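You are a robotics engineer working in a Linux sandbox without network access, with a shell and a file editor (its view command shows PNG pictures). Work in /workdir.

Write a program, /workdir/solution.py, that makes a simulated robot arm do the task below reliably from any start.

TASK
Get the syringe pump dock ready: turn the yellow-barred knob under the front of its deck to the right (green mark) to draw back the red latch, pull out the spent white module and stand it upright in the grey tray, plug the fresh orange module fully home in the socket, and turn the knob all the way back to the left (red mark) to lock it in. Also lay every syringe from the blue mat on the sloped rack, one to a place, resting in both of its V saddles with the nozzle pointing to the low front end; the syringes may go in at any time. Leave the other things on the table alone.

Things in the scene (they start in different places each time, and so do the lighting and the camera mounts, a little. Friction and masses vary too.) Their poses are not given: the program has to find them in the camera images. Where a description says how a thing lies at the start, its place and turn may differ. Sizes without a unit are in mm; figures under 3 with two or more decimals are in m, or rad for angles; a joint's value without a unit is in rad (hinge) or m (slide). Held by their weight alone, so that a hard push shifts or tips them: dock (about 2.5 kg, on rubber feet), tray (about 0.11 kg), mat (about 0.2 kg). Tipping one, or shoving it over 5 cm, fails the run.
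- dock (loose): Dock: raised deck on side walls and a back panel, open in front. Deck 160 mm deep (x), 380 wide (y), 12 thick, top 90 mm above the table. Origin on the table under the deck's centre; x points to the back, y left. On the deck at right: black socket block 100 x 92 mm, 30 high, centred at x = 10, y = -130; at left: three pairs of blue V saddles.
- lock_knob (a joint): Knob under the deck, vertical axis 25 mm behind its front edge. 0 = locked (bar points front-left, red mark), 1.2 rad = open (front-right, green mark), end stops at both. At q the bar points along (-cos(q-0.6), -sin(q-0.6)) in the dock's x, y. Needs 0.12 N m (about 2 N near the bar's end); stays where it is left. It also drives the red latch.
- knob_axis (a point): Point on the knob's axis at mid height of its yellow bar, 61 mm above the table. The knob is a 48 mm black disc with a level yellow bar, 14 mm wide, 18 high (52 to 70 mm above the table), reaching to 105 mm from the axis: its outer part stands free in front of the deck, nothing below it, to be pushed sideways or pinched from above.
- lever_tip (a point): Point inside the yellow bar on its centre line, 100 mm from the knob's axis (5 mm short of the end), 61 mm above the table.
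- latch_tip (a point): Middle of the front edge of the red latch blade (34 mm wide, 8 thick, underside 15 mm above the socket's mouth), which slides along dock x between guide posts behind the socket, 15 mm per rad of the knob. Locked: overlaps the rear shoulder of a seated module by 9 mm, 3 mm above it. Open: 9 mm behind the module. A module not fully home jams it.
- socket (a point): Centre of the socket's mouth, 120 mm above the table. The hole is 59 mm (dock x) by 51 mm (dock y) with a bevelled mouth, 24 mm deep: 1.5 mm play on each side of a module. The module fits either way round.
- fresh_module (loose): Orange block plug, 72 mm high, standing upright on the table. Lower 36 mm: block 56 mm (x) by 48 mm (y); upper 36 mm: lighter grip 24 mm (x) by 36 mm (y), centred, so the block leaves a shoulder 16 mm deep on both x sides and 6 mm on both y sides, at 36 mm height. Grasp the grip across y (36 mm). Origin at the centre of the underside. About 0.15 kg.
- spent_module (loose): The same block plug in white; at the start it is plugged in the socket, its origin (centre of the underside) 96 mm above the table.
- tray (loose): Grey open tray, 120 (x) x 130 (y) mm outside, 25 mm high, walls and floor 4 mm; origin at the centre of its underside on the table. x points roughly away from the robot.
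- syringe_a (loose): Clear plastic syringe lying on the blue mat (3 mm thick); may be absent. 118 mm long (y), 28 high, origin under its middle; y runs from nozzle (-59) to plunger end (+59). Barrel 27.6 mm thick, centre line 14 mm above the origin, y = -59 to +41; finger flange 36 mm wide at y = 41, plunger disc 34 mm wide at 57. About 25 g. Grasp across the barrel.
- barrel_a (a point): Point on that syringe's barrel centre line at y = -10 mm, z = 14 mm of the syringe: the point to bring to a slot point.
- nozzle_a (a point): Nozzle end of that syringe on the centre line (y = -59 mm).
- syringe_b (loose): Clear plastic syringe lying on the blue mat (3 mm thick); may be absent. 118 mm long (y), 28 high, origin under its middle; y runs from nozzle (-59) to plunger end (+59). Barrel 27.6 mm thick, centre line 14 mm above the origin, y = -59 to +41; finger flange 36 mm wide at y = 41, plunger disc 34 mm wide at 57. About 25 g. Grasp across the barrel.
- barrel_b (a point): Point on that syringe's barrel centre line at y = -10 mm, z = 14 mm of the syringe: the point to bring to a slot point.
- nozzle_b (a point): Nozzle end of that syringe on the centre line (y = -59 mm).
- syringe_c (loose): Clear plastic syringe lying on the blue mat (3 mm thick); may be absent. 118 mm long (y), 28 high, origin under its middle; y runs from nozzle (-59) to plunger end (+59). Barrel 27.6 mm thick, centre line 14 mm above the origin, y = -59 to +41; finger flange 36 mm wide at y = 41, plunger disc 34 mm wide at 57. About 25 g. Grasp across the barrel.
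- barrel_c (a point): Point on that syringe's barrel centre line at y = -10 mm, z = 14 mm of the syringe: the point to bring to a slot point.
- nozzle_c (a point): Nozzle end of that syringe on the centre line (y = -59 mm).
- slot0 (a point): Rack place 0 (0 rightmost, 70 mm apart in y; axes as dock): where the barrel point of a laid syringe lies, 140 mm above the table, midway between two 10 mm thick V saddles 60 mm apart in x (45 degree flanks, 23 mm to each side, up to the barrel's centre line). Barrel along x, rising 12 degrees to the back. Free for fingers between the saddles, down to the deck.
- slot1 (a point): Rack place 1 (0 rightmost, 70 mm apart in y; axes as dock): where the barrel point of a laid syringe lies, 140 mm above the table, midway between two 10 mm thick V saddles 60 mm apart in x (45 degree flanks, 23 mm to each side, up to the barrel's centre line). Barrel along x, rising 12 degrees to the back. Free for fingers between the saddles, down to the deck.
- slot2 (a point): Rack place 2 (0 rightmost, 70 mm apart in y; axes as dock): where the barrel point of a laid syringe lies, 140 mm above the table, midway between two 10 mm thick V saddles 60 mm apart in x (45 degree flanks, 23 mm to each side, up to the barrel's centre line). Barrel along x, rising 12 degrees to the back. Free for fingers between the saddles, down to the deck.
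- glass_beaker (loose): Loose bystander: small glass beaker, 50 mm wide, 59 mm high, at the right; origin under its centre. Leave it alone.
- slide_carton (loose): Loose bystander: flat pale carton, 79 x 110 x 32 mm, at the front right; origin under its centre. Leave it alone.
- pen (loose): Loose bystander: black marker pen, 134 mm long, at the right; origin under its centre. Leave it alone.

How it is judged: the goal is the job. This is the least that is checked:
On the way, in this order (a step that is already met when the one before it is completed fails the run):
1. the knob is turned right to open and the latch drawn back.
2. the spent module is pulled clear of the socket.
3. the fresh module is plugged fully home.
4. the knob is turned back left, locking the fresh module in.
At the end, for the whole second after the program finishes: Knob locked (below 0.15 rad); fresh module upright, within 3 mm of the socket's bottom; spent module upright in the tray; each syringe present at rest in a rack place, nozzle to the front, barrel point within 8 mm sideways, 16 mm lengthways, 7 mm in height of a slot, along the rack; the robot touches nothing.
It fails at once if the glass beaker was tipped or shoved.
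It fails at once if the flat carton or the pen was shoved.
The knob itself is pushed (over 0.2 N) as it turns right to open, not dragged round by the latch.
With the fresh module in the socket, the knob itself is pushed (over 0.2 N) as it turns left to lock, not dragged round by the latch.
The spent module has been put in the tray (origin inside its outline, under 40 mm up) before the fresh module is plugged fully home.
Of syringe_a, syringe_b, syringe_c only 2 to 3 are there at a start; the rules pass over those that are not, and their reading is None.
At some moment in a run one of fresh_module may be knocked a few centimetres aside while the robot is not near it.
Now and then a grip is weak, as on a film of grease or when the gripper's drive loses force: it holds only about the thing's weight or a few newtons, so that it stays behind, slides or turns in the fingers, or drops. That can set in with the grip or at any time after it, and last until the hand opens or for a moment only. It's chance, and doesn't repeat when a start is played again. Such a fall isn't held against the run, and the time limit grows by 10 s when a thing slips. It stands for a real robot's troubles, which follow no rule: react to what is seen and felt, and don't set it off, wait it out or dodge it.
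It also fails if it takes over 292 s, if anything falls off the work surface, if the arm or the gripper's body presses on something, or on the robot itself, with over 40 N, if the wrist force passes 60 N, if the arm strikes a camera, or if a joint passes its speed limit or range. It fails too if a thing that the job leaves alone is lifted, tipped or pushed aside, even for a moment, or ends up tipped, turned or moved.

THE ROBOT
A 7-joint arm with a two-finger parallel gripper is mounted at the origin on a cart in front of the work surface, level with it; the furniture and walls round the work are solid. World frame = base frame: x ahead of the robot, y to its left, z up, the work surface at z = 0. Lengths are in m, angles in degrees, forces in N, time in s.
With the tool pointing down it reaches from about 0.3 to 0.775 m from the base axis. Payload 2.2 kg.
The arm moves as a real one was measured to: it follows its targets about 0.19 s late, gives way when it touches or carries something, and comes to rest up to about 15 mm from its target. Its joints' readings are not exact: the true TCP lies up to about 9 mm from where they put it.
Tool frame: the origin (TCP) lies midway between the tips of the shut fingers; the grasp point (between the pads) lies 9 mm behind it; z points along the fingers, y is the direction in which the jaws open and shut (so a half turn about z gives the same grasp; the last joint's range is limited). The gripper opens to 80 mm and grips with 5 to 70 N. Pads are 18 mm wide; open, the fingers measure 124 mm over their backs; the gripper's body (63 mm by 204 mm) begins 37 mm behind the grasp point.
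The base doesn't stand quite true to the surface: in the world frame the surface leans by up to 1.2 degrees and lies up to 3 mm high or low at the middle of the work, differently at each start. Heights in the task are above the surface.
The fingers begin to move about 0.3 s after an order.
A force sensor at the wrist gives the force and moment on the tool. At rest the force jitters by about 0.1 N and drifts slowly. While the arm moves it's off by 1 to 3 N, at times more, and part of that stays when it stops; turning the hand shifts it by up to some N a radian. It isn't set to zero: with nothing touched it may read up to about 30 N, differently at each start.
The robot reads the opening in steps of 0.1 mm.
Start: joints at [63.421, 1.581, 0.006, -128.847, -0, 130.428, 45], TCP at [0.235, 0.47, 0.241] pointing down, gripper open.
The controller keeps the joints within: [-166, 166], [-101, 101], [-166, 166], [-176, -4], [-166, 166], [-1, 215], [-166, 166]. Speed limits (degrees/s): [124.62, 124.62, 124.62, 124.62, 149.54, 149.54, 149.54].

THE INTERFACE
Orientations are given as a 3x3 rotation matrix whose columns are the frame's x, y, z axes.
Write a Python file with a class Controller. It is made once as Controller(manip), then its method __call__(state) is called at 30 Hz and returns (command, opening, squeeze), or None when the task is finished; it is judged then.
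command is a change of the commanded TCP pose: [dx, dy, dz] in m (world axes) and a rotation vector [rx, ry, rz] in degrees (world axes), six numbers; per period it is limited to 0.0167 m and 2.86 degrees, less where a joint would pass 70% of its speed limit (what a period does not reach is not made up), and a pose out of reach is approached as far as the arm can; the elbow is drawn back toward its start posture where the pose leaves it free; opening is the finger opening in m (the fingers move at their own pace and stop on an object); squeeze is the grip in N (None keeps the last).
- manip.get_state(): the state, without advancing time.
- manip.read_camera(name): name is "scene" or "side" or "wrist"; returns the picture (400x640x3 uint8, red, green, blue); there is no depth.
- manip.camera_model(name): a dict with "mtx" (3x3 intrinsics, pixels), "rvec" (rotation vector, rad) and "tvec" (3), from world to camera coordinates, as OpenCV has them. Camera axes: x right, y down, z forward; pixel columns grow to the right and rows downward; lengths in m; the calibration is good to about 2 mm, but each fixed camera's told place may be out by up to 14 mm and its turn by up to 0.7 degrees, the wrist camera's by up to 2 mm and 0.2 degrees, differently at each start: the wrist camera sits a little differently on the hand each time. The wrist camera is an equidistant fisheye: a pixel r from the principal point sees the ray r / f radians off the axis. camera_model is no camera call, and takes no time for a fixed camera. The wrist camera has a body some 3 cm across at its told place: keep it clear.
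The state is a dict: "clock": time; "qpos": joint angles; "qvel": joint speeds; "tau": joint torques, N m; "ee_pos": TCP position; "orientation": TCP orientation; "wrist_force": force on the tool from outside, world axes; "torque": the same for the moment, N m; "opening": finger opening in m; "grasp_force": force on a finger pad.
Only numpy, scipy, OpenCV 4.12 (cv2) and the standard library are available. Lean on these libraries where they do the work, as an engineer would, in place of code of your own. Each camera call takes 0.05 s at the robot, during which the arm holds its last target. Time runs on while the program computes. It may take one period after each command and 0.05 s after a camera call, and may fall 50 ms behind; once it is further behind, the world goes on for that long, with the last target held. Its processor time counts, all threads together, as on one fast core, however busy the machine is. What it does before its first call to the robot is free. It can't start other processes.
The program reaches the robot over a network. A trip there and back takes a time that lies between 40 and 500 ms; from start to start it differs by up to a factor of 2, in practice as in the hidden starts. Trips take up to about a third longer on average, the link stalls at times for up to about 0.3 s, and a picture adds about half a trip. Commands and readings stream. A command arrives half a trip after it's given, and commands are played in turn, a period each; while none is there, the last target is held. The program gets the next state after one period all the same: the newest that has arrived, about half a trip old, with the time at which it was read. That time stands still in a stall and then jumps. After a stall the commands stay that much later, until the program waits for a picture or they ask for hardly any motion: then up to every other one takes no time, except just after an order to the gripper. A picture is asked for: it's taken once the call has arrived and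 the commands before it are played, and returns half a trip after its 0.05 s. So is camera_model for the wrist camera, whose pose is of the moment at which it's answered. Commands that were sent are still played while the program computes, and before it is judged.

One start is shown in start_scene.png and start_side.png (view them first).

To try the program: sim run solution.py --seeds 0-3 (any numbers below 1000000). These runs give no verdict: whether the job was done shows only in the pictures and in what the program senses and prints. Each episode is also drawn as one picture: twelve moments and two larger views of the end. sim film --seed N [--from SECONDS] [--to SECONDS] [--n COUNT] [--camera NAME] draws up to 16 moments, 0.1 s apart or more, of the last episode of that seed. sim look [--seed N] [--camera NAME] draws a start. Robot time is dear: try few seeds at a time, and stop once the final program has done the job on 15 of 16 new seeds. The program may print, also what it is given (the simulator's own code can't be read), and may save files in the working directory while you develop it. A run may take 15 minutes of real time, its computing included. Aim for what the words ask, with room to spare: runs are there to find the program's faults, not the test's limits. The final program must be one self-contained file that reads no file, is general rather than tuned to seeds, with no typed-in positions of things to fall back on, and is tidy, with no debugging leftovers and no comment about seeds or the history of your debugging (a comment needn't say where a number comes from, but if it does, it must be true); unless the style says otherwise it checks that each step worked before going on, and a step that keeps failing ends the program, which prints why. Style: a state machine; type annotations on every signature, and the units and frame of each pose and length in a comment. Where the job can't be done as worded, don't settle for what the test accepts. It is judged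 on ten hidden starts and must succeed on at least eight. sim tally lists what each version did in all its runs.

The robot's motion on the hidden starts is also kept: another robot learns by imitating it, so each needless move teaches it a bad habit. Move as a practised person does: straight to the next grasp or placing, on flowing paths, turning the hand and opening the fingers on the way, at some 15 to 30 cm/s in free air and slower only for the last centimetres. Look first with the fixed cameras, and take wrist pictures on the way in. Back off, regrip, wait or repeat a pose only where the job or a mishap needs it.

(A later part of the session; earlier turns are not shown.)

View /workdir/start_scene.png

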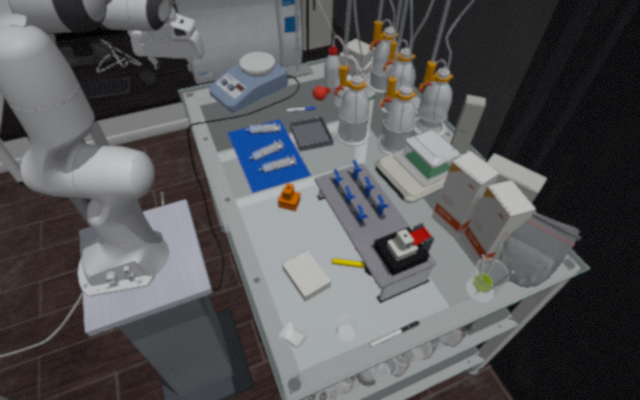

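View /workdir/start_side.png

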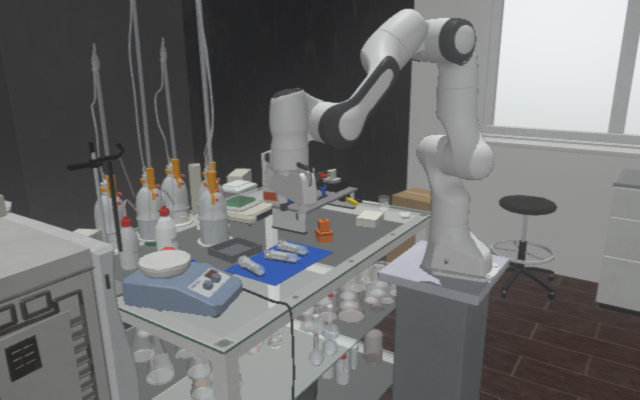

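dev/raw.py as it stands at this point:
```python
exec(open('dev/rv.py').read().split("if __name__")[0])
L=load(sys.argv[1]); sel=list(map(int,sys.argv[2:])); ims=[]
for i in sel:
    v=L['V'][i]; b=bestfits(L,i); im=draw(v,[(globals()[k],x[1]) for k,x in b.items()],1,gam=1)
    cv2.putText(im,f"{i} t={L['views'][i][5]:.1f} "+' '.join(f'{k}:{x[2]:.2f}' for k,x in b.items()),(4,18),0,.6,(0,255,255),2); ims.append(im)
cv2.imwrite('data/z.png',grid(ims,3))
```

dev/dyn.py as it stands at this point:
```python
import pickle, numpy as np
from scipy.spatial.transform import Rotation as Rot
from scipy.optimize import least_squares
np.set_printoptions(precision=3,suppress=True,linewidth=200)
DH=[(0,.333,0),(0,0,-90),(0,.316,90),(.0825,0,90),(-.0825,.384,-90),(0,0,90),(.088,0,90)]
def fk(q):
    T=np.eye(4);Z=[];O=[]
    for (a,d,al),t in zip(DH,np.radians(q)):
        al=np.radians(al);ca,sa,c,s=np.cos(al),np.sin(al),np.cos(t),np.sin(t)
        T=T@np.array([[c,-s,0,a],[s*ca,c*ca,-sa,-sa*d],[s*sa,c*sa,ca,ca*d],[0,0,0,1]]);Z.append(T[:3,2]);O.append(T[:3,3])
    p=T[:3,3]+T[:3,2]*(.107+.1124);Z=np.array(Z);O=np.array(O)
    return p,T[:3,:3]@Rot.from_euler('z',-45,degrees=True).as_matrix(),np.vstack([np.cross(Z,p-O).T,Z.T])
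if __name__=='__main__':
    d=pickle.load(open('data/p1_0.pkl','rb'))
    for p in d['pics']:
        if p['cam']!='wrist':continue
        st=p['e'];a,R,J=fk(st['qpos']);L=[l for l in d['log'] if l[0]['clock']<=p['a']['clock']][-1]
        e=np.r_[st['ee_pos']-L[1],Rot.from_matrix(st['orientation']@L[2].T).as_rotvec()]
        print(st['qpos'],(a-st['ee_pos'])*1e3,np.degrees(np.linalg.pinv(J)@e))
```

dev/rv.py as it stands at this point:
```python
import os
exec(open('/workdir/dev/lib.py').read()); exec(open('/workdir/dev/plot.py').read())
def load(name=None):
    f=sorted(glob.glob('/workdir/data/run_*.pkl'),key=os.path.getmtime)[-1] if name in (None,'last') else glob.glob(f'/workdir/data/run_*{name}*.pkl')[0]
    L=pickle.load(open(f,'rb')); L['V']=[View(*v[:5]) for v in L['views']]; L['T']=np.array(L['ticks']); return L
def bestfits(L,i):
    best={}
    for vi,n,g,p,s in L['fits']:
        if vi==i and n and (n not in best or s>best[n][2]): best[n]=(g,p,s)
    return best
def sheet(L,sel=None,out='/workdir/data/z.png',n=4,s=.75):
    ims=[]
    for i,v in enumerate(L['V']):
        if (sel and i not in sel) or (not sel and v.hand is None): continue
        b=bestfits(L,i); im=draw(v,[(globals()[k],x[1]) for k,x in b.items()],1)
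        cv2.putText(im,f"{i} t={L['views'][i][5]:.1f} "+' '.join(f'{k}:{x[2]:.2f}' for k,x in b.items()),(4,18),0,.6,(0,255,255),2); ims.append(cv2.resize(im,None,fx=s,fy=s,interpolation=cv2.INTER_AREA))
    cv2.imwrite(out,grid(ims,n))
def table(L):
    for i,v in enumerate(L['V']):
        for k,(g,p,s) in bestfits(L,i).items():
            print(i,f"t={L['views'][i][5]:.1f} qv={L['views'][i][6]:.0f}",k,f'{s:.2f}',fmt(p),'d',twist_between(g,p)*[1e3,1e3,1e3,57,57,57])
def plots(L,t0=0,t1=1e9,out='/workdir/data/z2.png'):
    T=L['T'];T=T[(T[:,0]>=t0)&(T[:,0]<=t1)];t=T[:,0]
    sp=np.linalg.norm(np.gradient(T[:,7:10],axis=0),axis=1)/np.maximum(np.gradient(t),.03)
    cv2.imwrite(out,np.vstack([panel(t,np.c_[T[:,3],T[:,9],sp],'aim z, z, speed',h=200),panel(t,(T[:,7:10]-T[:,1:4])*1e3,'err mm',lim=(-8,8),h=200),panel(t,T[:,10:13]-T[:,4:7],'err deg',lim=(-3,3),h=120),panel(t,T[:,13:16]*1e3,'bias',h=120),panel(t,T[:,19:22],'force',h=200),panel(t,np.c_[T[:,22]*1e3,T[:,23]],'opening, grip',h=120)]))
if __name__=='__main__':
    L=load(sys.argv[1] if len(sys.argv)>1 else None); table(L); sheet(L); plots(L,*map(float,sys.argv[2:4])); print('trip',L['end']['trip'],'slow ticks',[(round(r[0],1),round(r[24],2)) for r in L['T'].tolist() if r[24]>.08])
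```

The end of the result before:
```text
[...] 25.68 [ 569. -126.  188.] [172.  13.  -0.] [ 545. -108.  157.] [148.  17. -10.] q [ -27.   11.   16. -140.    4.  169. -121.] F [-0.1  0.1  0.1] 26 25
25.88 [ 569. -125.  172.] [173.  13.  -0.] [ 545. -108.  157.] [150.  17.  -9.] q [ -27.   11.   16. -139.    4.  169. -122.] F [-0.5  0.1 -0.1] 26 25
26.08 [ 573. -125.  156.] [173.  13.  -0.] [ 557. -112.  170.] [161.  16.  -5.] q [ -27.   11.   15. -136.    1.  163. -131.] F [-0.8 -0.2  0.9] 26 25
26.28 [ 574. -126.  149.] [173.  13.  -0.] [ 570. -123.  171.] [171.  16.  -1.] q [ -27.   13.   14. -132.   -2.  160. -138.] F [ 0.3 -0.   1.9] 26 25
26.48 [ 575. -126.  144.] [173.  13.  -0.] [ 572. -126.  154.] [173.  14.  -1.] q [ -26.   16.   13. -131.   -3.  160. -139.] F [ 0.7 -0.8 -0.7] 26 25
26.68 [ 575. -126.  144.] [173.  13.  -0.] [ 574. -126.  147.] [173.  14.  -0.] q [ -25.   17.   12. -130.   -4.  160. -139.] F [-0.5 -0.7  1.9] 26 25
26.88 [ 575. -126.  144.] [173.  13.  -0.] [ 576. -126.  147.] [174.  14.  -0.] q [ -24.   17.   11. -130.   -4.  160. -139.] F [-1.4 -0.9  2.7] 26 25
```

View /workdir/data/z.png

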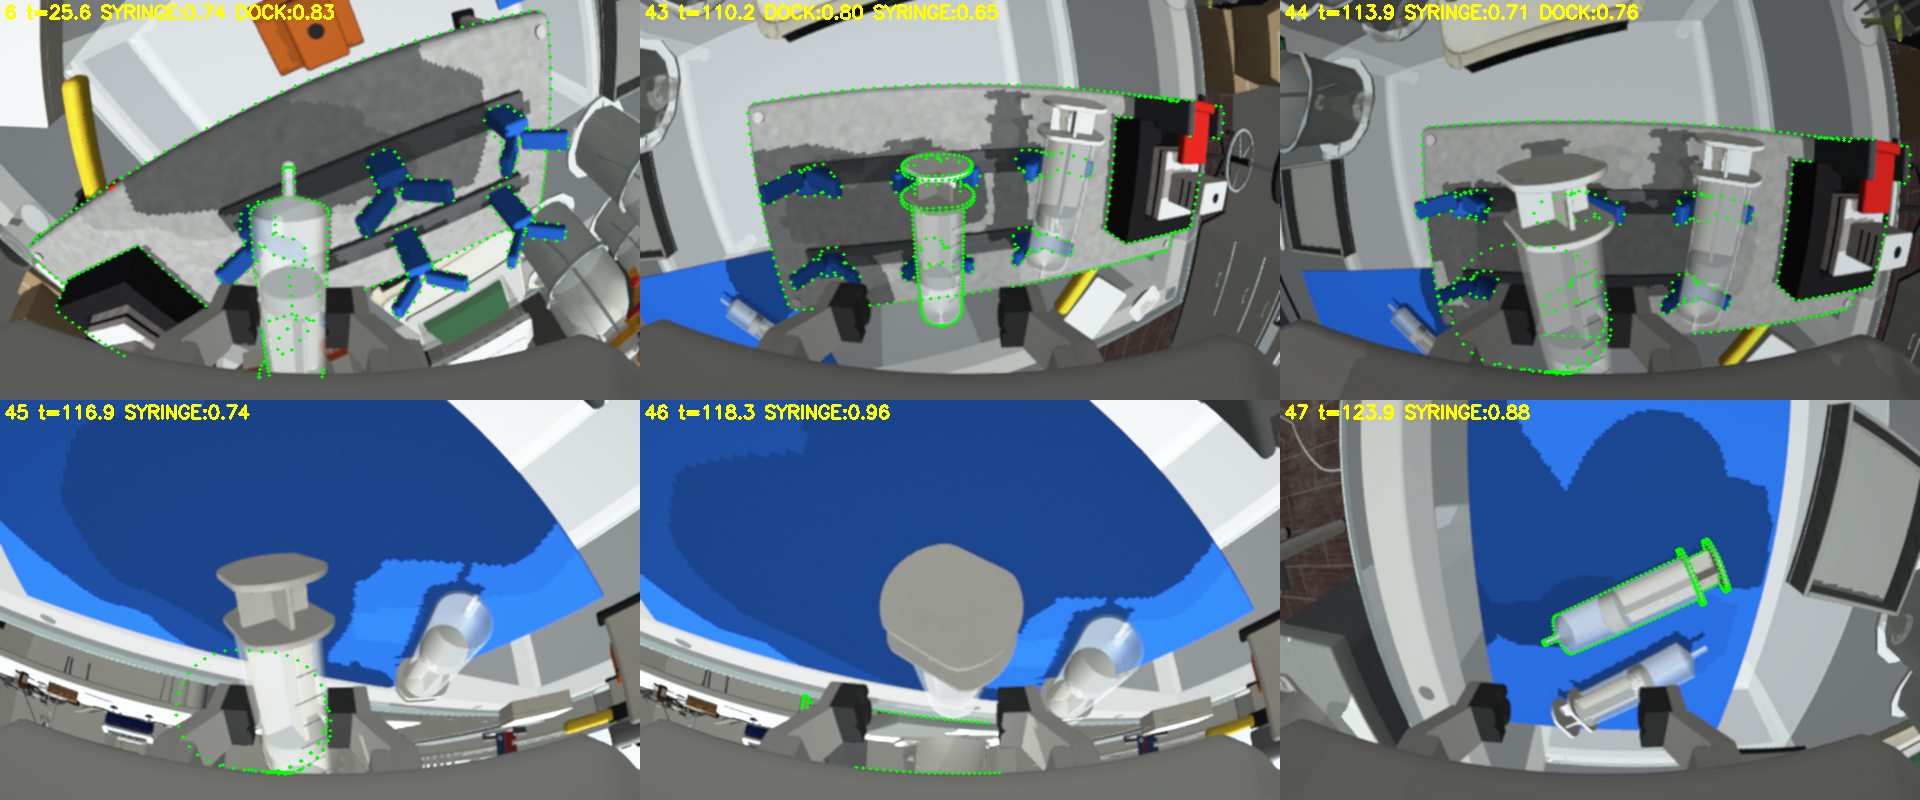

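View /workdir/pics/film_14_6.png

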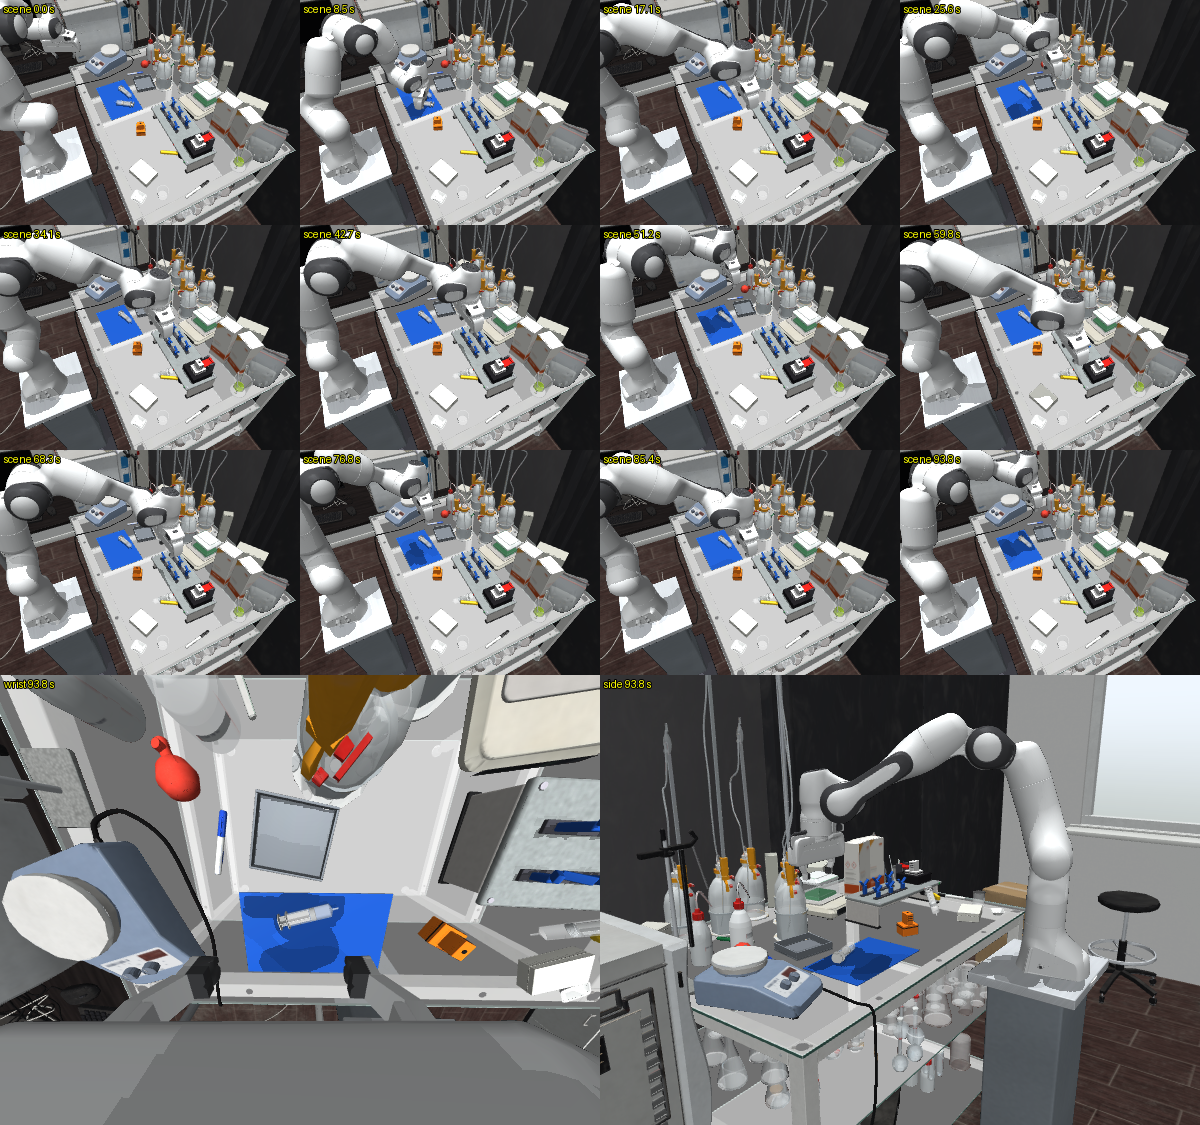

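```bash
cd /workdir && sim film --seed 5 --from 0 --to 132 --n 2 --camera scene; sim film --seed 6 --from 0 --to 93 --n 2 --camera scene; ls -t pics | head -4; python3 - <<'E'
import cv2,glob,os,numpy as np
f=sorted(glob.glob('/workdir/pics/*'),key=os.path.getmtime)[-2:]
out=[]
for n in f:
    im=cv2.imread(n); print(n,im.shape); h,w=im.shape[:2]
    a,b=(im[:,:w//2],im[:,w//2:]) if w>h*1.5 else (im[:h//2],im[h//2:])
    out.append(np.hstack([b,np.clip((b.astype(float)-a)*4+128,0,255).astype(np.uint8)]))
cv2.imwrite('/workdir/data/z.png',np.vstack(out))
E
python3 - <<'E'
exec(open('/workdir/dev/rv.py').read().split("if __name__")[0])
L=load('219231471')
for vi,n,g,p,s in L['fits']:
    if vi in(44,) and n=='SYRINGE': print(vi,'%.2f'%s,fmt(g),fmt(p))
E
```

View /workdir/data/z.png

```text
picture: /workdir/pics/part_0_5.png
picture: /workdir/pics/part_1_6.png
part_1_6.png
part_0_5.png
film_14_6.png
film_14_5.png
/workdir/pics/part_0_5.png (450, 1200, 3)
/workdir/pics/part_1_6.png (450, 1200, 3)
44 0.57 [584.94 -57.48 192.46] [ -6.99 -12.64  -4.24] [583.93 -56.98 189.22] [ -5.34 -15.01  -4.65]
44 0.48 [584.94 -57.48 192.46] [ -6.99 -12.64  -4.24] [583.92 -57.38 188.32] [ -5.62 -14.01  -4.73]
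44 0.53 [582.52 -57.18 191.91] [ -6.99 -12.64  -4.24] [584.01 -56.72 188.06] [ -5.77 -15.81  -4.65]
44 0.49 [587.36 -57.78 193.01] [ -6.99 -12.64  -4.24] [589.04 -58.25 192.77] [ -5.75 -17.87  -4.93]
44 0.43 [578.16 -56.44 187.66] [ -5.34 -15.01  -4.65] [578.17 -56.47 187.15] [ -4.54 -15.56  -4.93]
44 0.51 [581.05 -56.71 188.44] [ -5.34 -15.01  -4.65] [582.71 -56.75 188.22] [ -4.93 -16.58  -4.94]
44 0.49 [586.82 -57.25 189.99] [ -5.34 -15.01  -4.65] [587.   -58.1  192.34] [ -4.43 -15.95  -5.01]
44 0.41 [589.7  -57.52 190.77] [ -5.34 -15.01  -4.65] [589.32 -57.41 190.46] [ -4.   -13.95  -5.15]
44 0.15 [581.24 -57.03 194.19] [-6.99 57.36 -4.24] [581.88 -57.17 195.51] [-6.37 58.97 -3.79]
44 0.19 [581.6  -57.07 193.68] [-6.99 47.36 -4.24] [584.84 -57.57 194.16] [-6.24 48.44 -3.73]
44 0.20 [582.04 -57.12 193.24] [-6.99 37.36 -4.24] [581.32 -56.96 187.75] [-6.38 40.13 -4.05]
44 0.28 [582.54 -57.19 192.88] [-6.99 27.36 -4.24] [580.65 -57.33 197.07] [-6.19 22.47 -3.99]
44 0.29 [583.11 -57.26 192.62] [-6.99 17.36 -4.24] [583.62 -56.69 198.58] [-6.12 15.   -3.92]
44 0.25 [583.71 -57.33 192.46] [-6.99  7.36 -4.24] [583.92 -57.48 196.66] [-6.62  9.56 -4.19]
44 0.20 [584.32 -57.4  192.41] [-6.99 -2.64 -4.24] [584.02 -57.43 195.81] [-6.56 -1.35 -4.27]
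44 0.50 [584.94 -57.48 192.46] [ -6.99 -12.64  -4.24] [583.86 -57.07 189.5 ] [ -5.37 -14.42  -4.71]
44 0.57 [585.54 -57.55 192.62] [ -6.99 -22.64  -4.24] [584.36 -57.03 189.17] [ -5.69 -18.77  -4.7 ]
44 0.27 [586.1  -57.62 192.89] [ -6.99 -32.64  -4.24] [585.6  -57.55 191.42] [ -8.46 -32.24  -3.53]
44 0.37 [586.61 -57.69 193.25] [ -7.   -42.64  -4.24] [583.55 -56.42 193.39] [ -7.22 -39.4   -4.02]
44 0.40 [587.05 -57.74 193.69] [ -7.   -52.64  -4.24] [587.4  -57.27 194.48] [ -6.22 -53.49  -4.82]
44 0.51 [587.4  -57.78 194.2 ] [ -7.   -62.64  -4.24] [587.29 -56.84 194.2 ] [ -7.7  -61.64  -3.85]
44 0.37 [587.66 -57.81 194.77] [ -7.   -72.64  -4.24] [589.83 -58.28 198.4 ] [ -6.74 -73.26  -4.32]
44 0.36 [587.82 -57.83 195.37] [ -7.   -82.64  -4.24] [590.81 -58.86 194.3 ] [ -7.96 -86.53  -3.4 ]
44 0.24 [582.99 -57.24 186.39] [-6.99 57.36 -4.24] [586.75 -57.92 185.37] [-7.2  58.66 -4.43]
44 0.18 [583.35 -57.29 185.88] [-6.99 47.36 -4.24] [582.52 -57.41 182.28] [-6.66 45.95 -4.01]
44 0.22 [583.79 -57.34 185.44] [-6.99 37.36 -4.24] [580.55 -57.19 183.04] [-6.94 38.75 -4.27]
44 0.24 [584.3  -57.4  185.08] [-6.99 27.36 -4.24] [587.6  -57.2  187.97] [-6.38 27.75 -3.99]
44 0.22 [584.86 -57.47 184.82] [-6.99 17.36 -4.24] [587.55 -56.29 184.94] [-6.72 21.81 -4.17]
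44 0.22 [585.46 -57.54 184.66] [-6.99  7.36 -4.24] [586.99 -57.87 183.06] [-6.84  7.14 -4.23]
44 0.25 [586.07 -57.62 184.6 ] [-6.99 -2.64 -4.24] [587.79 -58.17 183.69] [-7.19 -6.12 -4.21]
44 0.26 [586.69 -57.7  184.66] [ -6.99 -12.64  -4.24] [586.96 -57.93 187.4 ] [ -7.19 -14.24  -4.25]
44 0.52 [587.29 -57.77 184.82] [ -6.99 -22.64  -4.24] [584.36 -55.96 184.15] [ -6.89 -17.77  -4.34]
44 0.33 [587.85 -57.84 185.08] [ -6.99 -32.64  -4.24] [586.94 -56.96 187.55] [ -7.57 -29.38  -3.86]
44 0.27 [588.36 -57.9  185.44] [ -7.   -42.64  -4.24] [583.39 -56.69 185.9 ] [ -7.32 -36.75  -4.12]
44 0.39 [588.8  -57.95 185.88] [ -7.   -52.64  -4.24] [587.53 -57.92 188.86] [ -6.69 -49.75  -4.6 ]
44 0.49 [589.15 -58.   186.4 ] [ -7.   -62.64  -4.24] [586.35 -56.4  186.08] [ -6.37 -59.86  -4.77]
44 0.39 [589.41 -58.03 186.96] [ -7.   -72.64  -4.24] [593.73 -58.65 183.5 ] [  0.63 -78.74 -11.75]
44 0.42 [589.57 -58.05 187.57] [ -7.   -82.64  -4.24] [592.42 -59.28 190.26] [-13.56 -83.65   2.32]
44 0.57 [584.36 -57.03 189.17] [ -5.69 -18.77  -4.7 ] [584.19 -56.7  187.87] [ -5.64 -16.4   -4.84]
44 0.59 [584.36 -57.03 189.17] [ -5.69 -18.77  -4.7 ] [584.13 -57.42 190.19] [ -5.16 -17.64  -5.02]
44 0.60 [582.01 -56.79 188.37] [ -5.69 -18.77  -4.7 ] [584.27 -57.13 189.39] [ -5.39 -18.81  -4.82]
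44 0.55 [586.72 -57.26 189.98] [ -5.69 -18.77  -4.7 ] [587.23 -57.44 190.43] [ -5.62 -19.69  -4.77]
44 0.36 [578.46 -56.13 186.18] [ -5.64 -16.4   -4.84] [578.91 -56.24 186.39] [ -4.85 -16.58  -5.25]
44 0.59 [581.32 -56.42 187.02] [ -5.64 -16.4   -4.84] [584.29 -56.93 188.81] [ -5.6  -19.    -4.92]
44 0.48 [587.05 -56.98 188.72] [ -5.64 -16.4   -4.84] [587.18 -57.27 189.88] [ -5.2  -17.55  -5.03]
44 0.44 [589.91 -57.27 189.56] [ -5.64 -16.4   -4.84] [589.24 -57.13 189.59] [ -4.72 -15.96  -5.22]
44 0.55 [584.36 -55.96 184.15] [ -6.89 -17.77  -4.34] [584.16 -56.47 186.83] [ -6.09 -16.62  -4.71]
44 0.56 [584.36 -55.96 184.15] [ -6.89 -17.77  -4.34] [584.22 -56.44 186.76] [ -6.1  -16.75  -4.7 ]
44 0.56 [582.   -55.68 183.38] [ -6.89 -17.77  -4.34] [584.19 -56.37 186.32] [ -6.09 -17.17  -4.73]
44 0.53 [586.72 -56.25 184.91] [ -6.89 -17.77  -4.34] [587.31 -56.61 187.73] [ -6.01 -19.29  -4.85]
44 0.42 [578.45 -55.86 185.11] [ -6.09 -16.62  -4.71] [578.96 -56.35 186.68] [ -4.94 -16.67  -5.25]
44 0.51 [581.3  -56.16 185.97] [ -6.09 -16.62  -4.71] [582.98 -56.43 187.29] [ -5.43 -17.73  -5.1 ]
44 0.53 [587.02 -56.77 187.69] [ -6.09 -16.62  -4.71] [587.36 -56.74 188.19] [ -5.82 -19.07  -4.96]
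44 0.42 [589.88 -57.08 188.55] [ -6.09 -16.62  -4.71] [589.28 -57.1  189.46] [ -4.88 -16.    -5.24]
44 0.57 [587.29 -56.84 194.2 ] [ -7.7  -61.64  -3.85] [581.47 -53.83 192.88] [ -8.26 -54.56  -2.92]
44 0.48 [587.29 -56.84 194.2 ] [ -7.7  -61.64  -3.85] [588.98 -56.35 195.58] [ -8.55 -62.34  -3.24]
44 0.67 [586.12 -56.68 192.  ] [ -7.7  -61.64  -3.85] [584.64 -56.48 191.49] [ -7.56 -59.5   -4.2 ]
44 0.42 [588.47 -57.   196.4 ] [ -7.7  -61.64  -3.85] [588.29 -56.36 196.62] [ -8.4  -61.12  -3.08]
44 0.61 [578.03 -53.33 187.99] [ -8.26 -54.56  -2.92] [574.38 -52.27 190.99] [ -9.41 -50.26  -1.43]
44 0.71 [579.75 -53.58 190.43] [ -8.26 -54.56  -2.92] [577.31 -52.92 195.81] [ -8.51 -49.05  -1.92]
44 0.60 [583.19 -54.08 195.32] [ -8.26 -54.56  -2.92] [580.26 -52.72 199.1 ] [ -9.34 -49.2   -1.4 ]
44 0.54 [584.91 -54.33 197.77] [ -8.26 -54.56  -2.92] [580.65 -52.85 199.05] [ -9.28 -49.66  -1.52]
```

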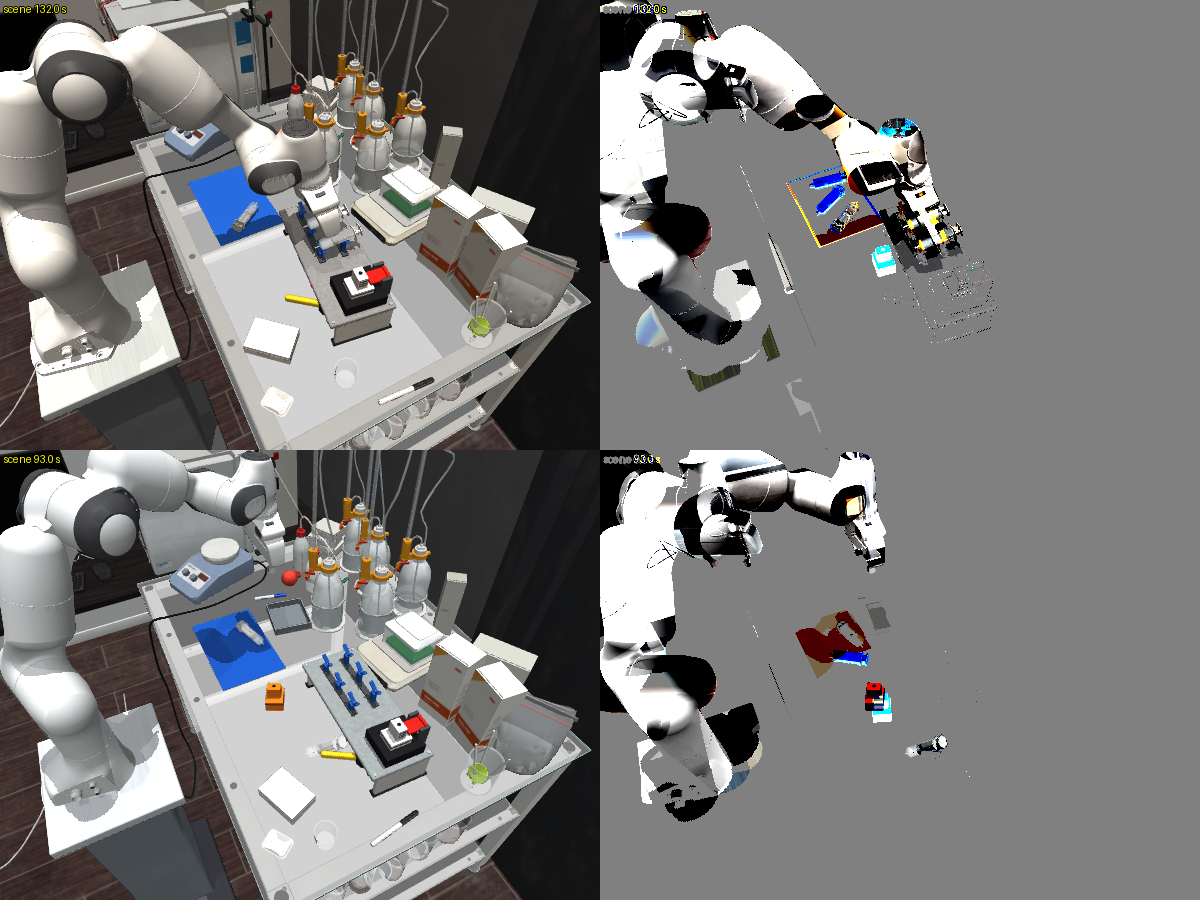

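```bash
cd /workdir && sim film --seed 5 --from 8 --to 38 --n 16 --camera scene | tail -1; python3 dev/raw.py 219231471 6 7 8 9 12 13
```

View /workdir/pics/part_2_5.png

View /workdir/data/z.png

```text
picture: /workdir/pics/part_2_5.png
```

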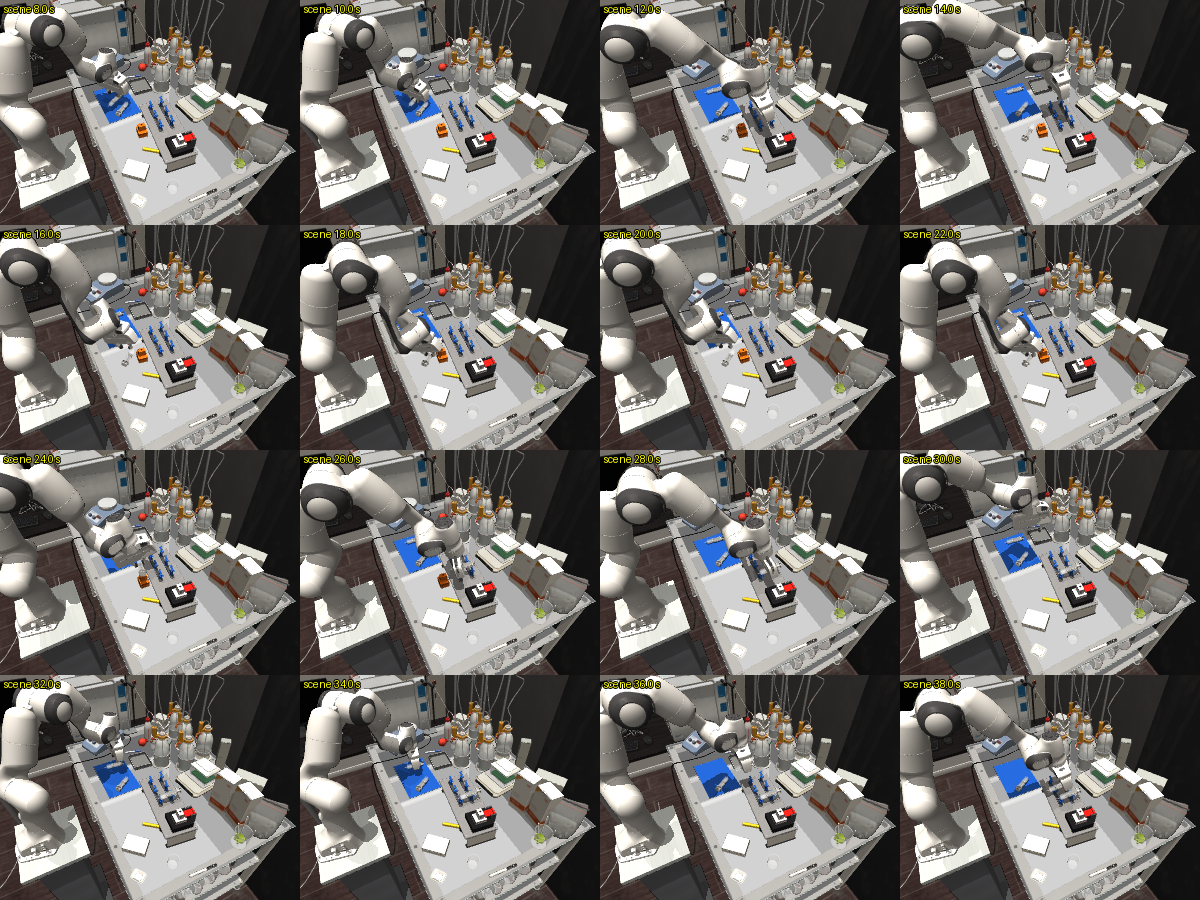

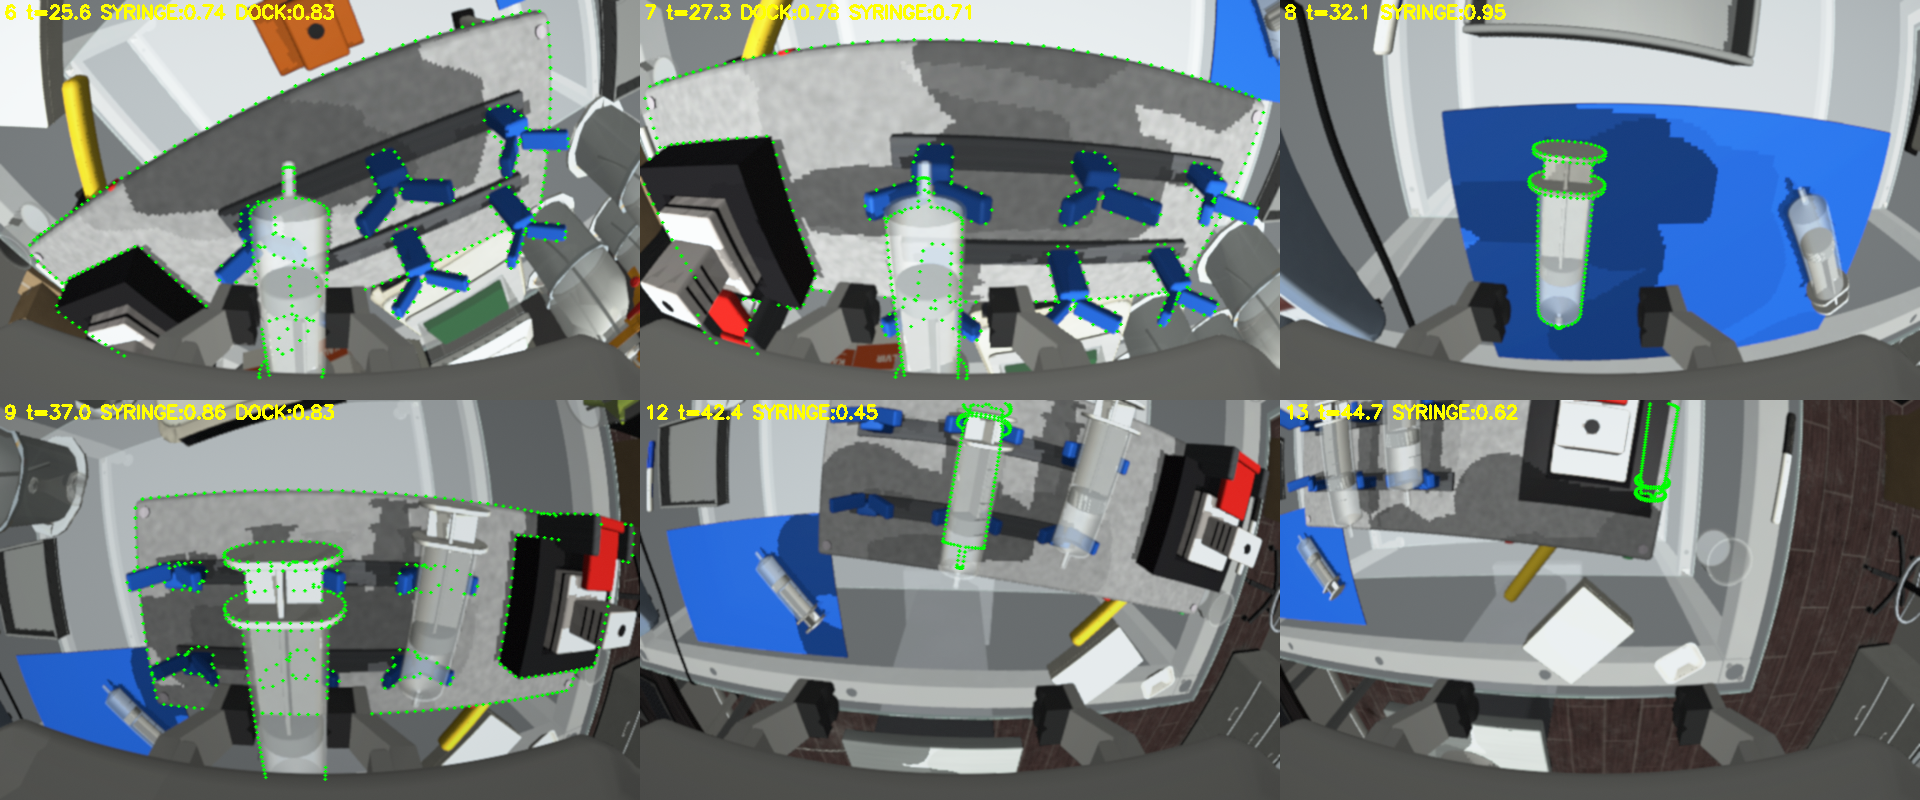

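```bash
cd /workdir && sim film --seed 5 --from 26 --to 27.5 --n 6 --camera side | tail -1; sim film --seed 5 --from 26 --to 27.5 --n 16 --camera scene | tail -1;  sim film --seed 6 --from 0 --to 60 --n 16 --camera scene | tail -1
```

View /workdir/pics/part_3_5.png

View /workdir/pics/part_4_5.png

```text
picture: /workdir/pics/part_3_5.png
picture: /workdir/pics/part_4_5.png
picture: /workdir/pics/part_5_6.png
```

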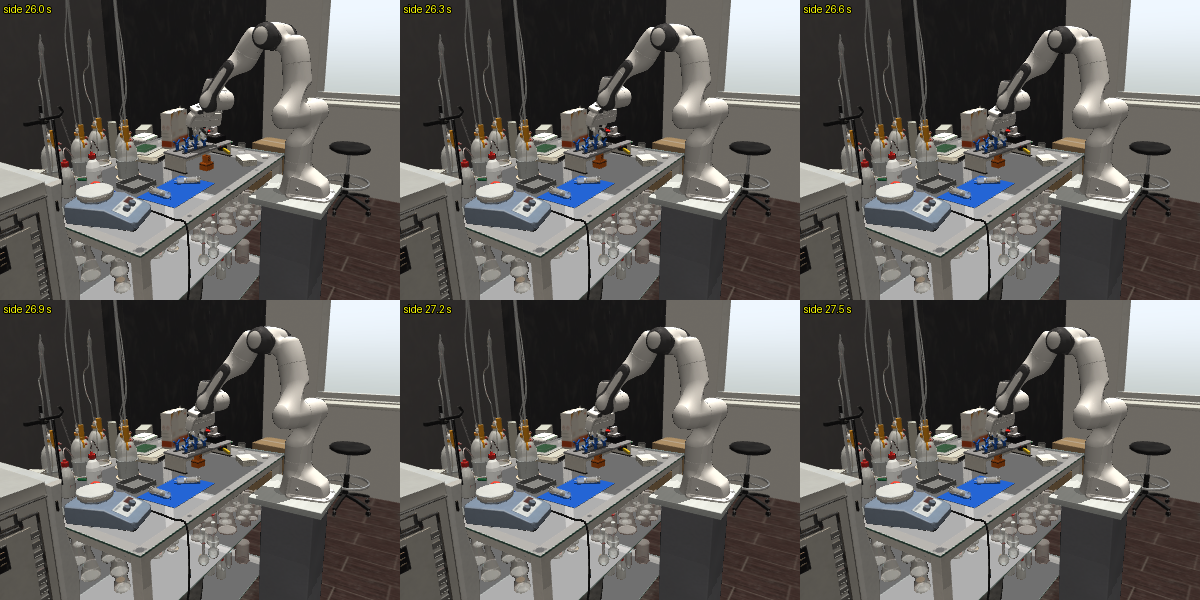

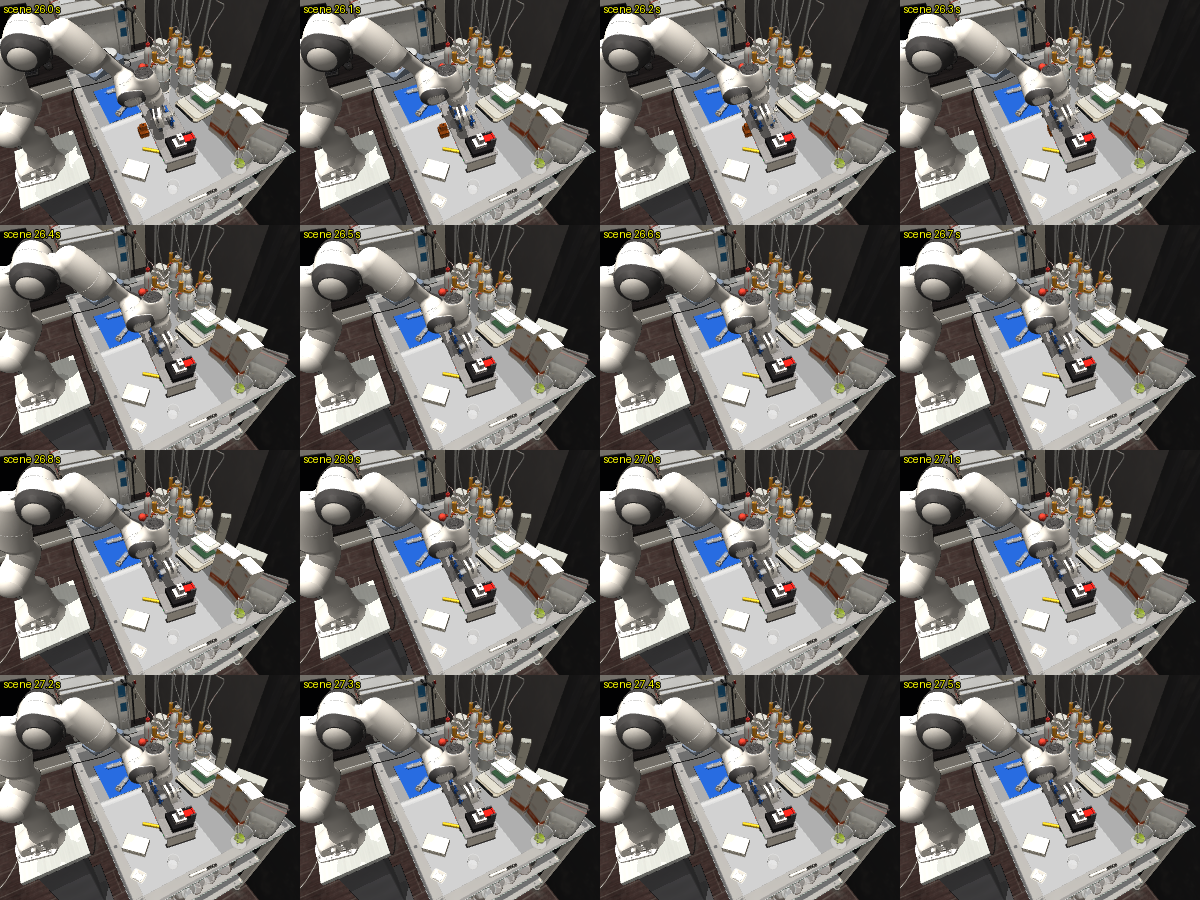

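```bash
cd /workdir && cat > dev/ns.py <<'E'
exec(open('dev/rv.py').read().split("if __name__")[0])
sys.path.insert(0,'/workdir/dev'); import dyn
Q0=np.array([63.421,1.581,0.006,-128.847,0,130.428,45])
rows=[]
for n in ('219231471','218619766','218587732'):
    L=load(n); T=L['T']; T=T[np.r_[True,np.diff(T[:,0])>1e-4]]; q=T[:,25:32]; t=T[:,0]
    for i in range(0,len(t)-9,9):
        dq=q[i+9]-q[i]; dt=t[i+9]-t[i]; m=(q[i+9]+q[i])/2; J=dyn.fk(m)[2]; nv=np.linalg.svd(J)[2][-1]
        if np.abs(dq).max()>1.5 and dt<.4: rows.append(np.r_[nv@dq,nv*(Q0-m)*dt,nv*dq])
    S=[v for v in L['V'] if v.hand is None]
    if len(S)>1: d=np.abs(S[0].image.astype(int)-S[-1].image)[300:380,300:500]; print('scene noise',np.percentile(d,[50,90,99]))
R=np.array(rows); k,*_=np.linalg.lstsq(R[:,1:8],R[:,0],rcond=None); print(k,R[:,0].std(),(R[:,0]-R[:,1:8]@k).std())
for sel in ([1,1,1,1,1,1,1],[0,0,1,0,0,0,0],[0,1,1,1,0,0,0],[0,1,1,1,1,1,0]):
    x=R[:,1:8]@sel; g=x@R[:,0]/(x@x); print(sel,g,(R[:,0]-g*x).std())
for f in sorted(glob.glob('data/run_*.pkl'),key=os.path.getmtime)[-11:]:
    L=pickle.load(open(f,'rb')); F=[(vi,p,s) for vi,n,g,p,s in L['fits'] if n=='FRESH' and L['views'][vi][3] is None and s>.6]
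    print(f,{vi:np.round(p[:2,3]*1e3).tolist() for vi,p,s in F})
E
python3 dev/ns.py
```

View /workdir/pics/part_5_6.png

```text
scene noise [3. 4. 6.]
scene noise [2. 3. 5.]
[-0.003 -0.278  0.717  1.772  0.747  0.76   0.018] 1.5198607341311587 0.4625420860127979
[1, 1, 1, 1, 1, 1, 1] 0.003482140032587711 1.519435980713387
[0, 0, 1, 0, 0, 0, 0] 0.7326917295624161 0.6515918698668838
[0, 1, 1, 1, 0, 0, 0] 0.6870587623434578 0.647853698264917
[0, 1, 1, 1, 1, 1, 0] 0.6589280967565619 0.48696323702802763
data/run_216416288_2305.pkl {0: [445.0, 51.0], 6: [445.0, 51.0]}
data/run_216757517_2398.pkl {0: [445.0, 51.0], 6: [445.0, 51.0]}
data/run_217590320_2565.pkl {0: [442.0, 63.0], 6: [442.0, 63.0]}
data/run_218177284_2814.pkl {0: [433.0, -35.0], 6: [433.0, -35.0]}
data/run_218188208_2812.pkl {0: [427.0, 40.0], 6: [427.0, 40.0]}
data/run_218232731_2808.pkl {0: [443.0, 37.0], 6: [442.0, 37.0]}
data/run_218587732_3087.pkl {0: [433.0, -35.0], 6: [433.0, -35.0]}
data/run_218608273_3084.pkl {0: [481.0, -54.0], 6: [481.0, -54.0]}
data/run_218619766_3086.pkl {0: [506.0, -56.0], 6: [506.0, -56.0]}
data/run_219169615_3276.pkl {0: [462.0, -26.0]}
data/run_219231471_3277.pkl {0: [468.0, -43.0]}
```

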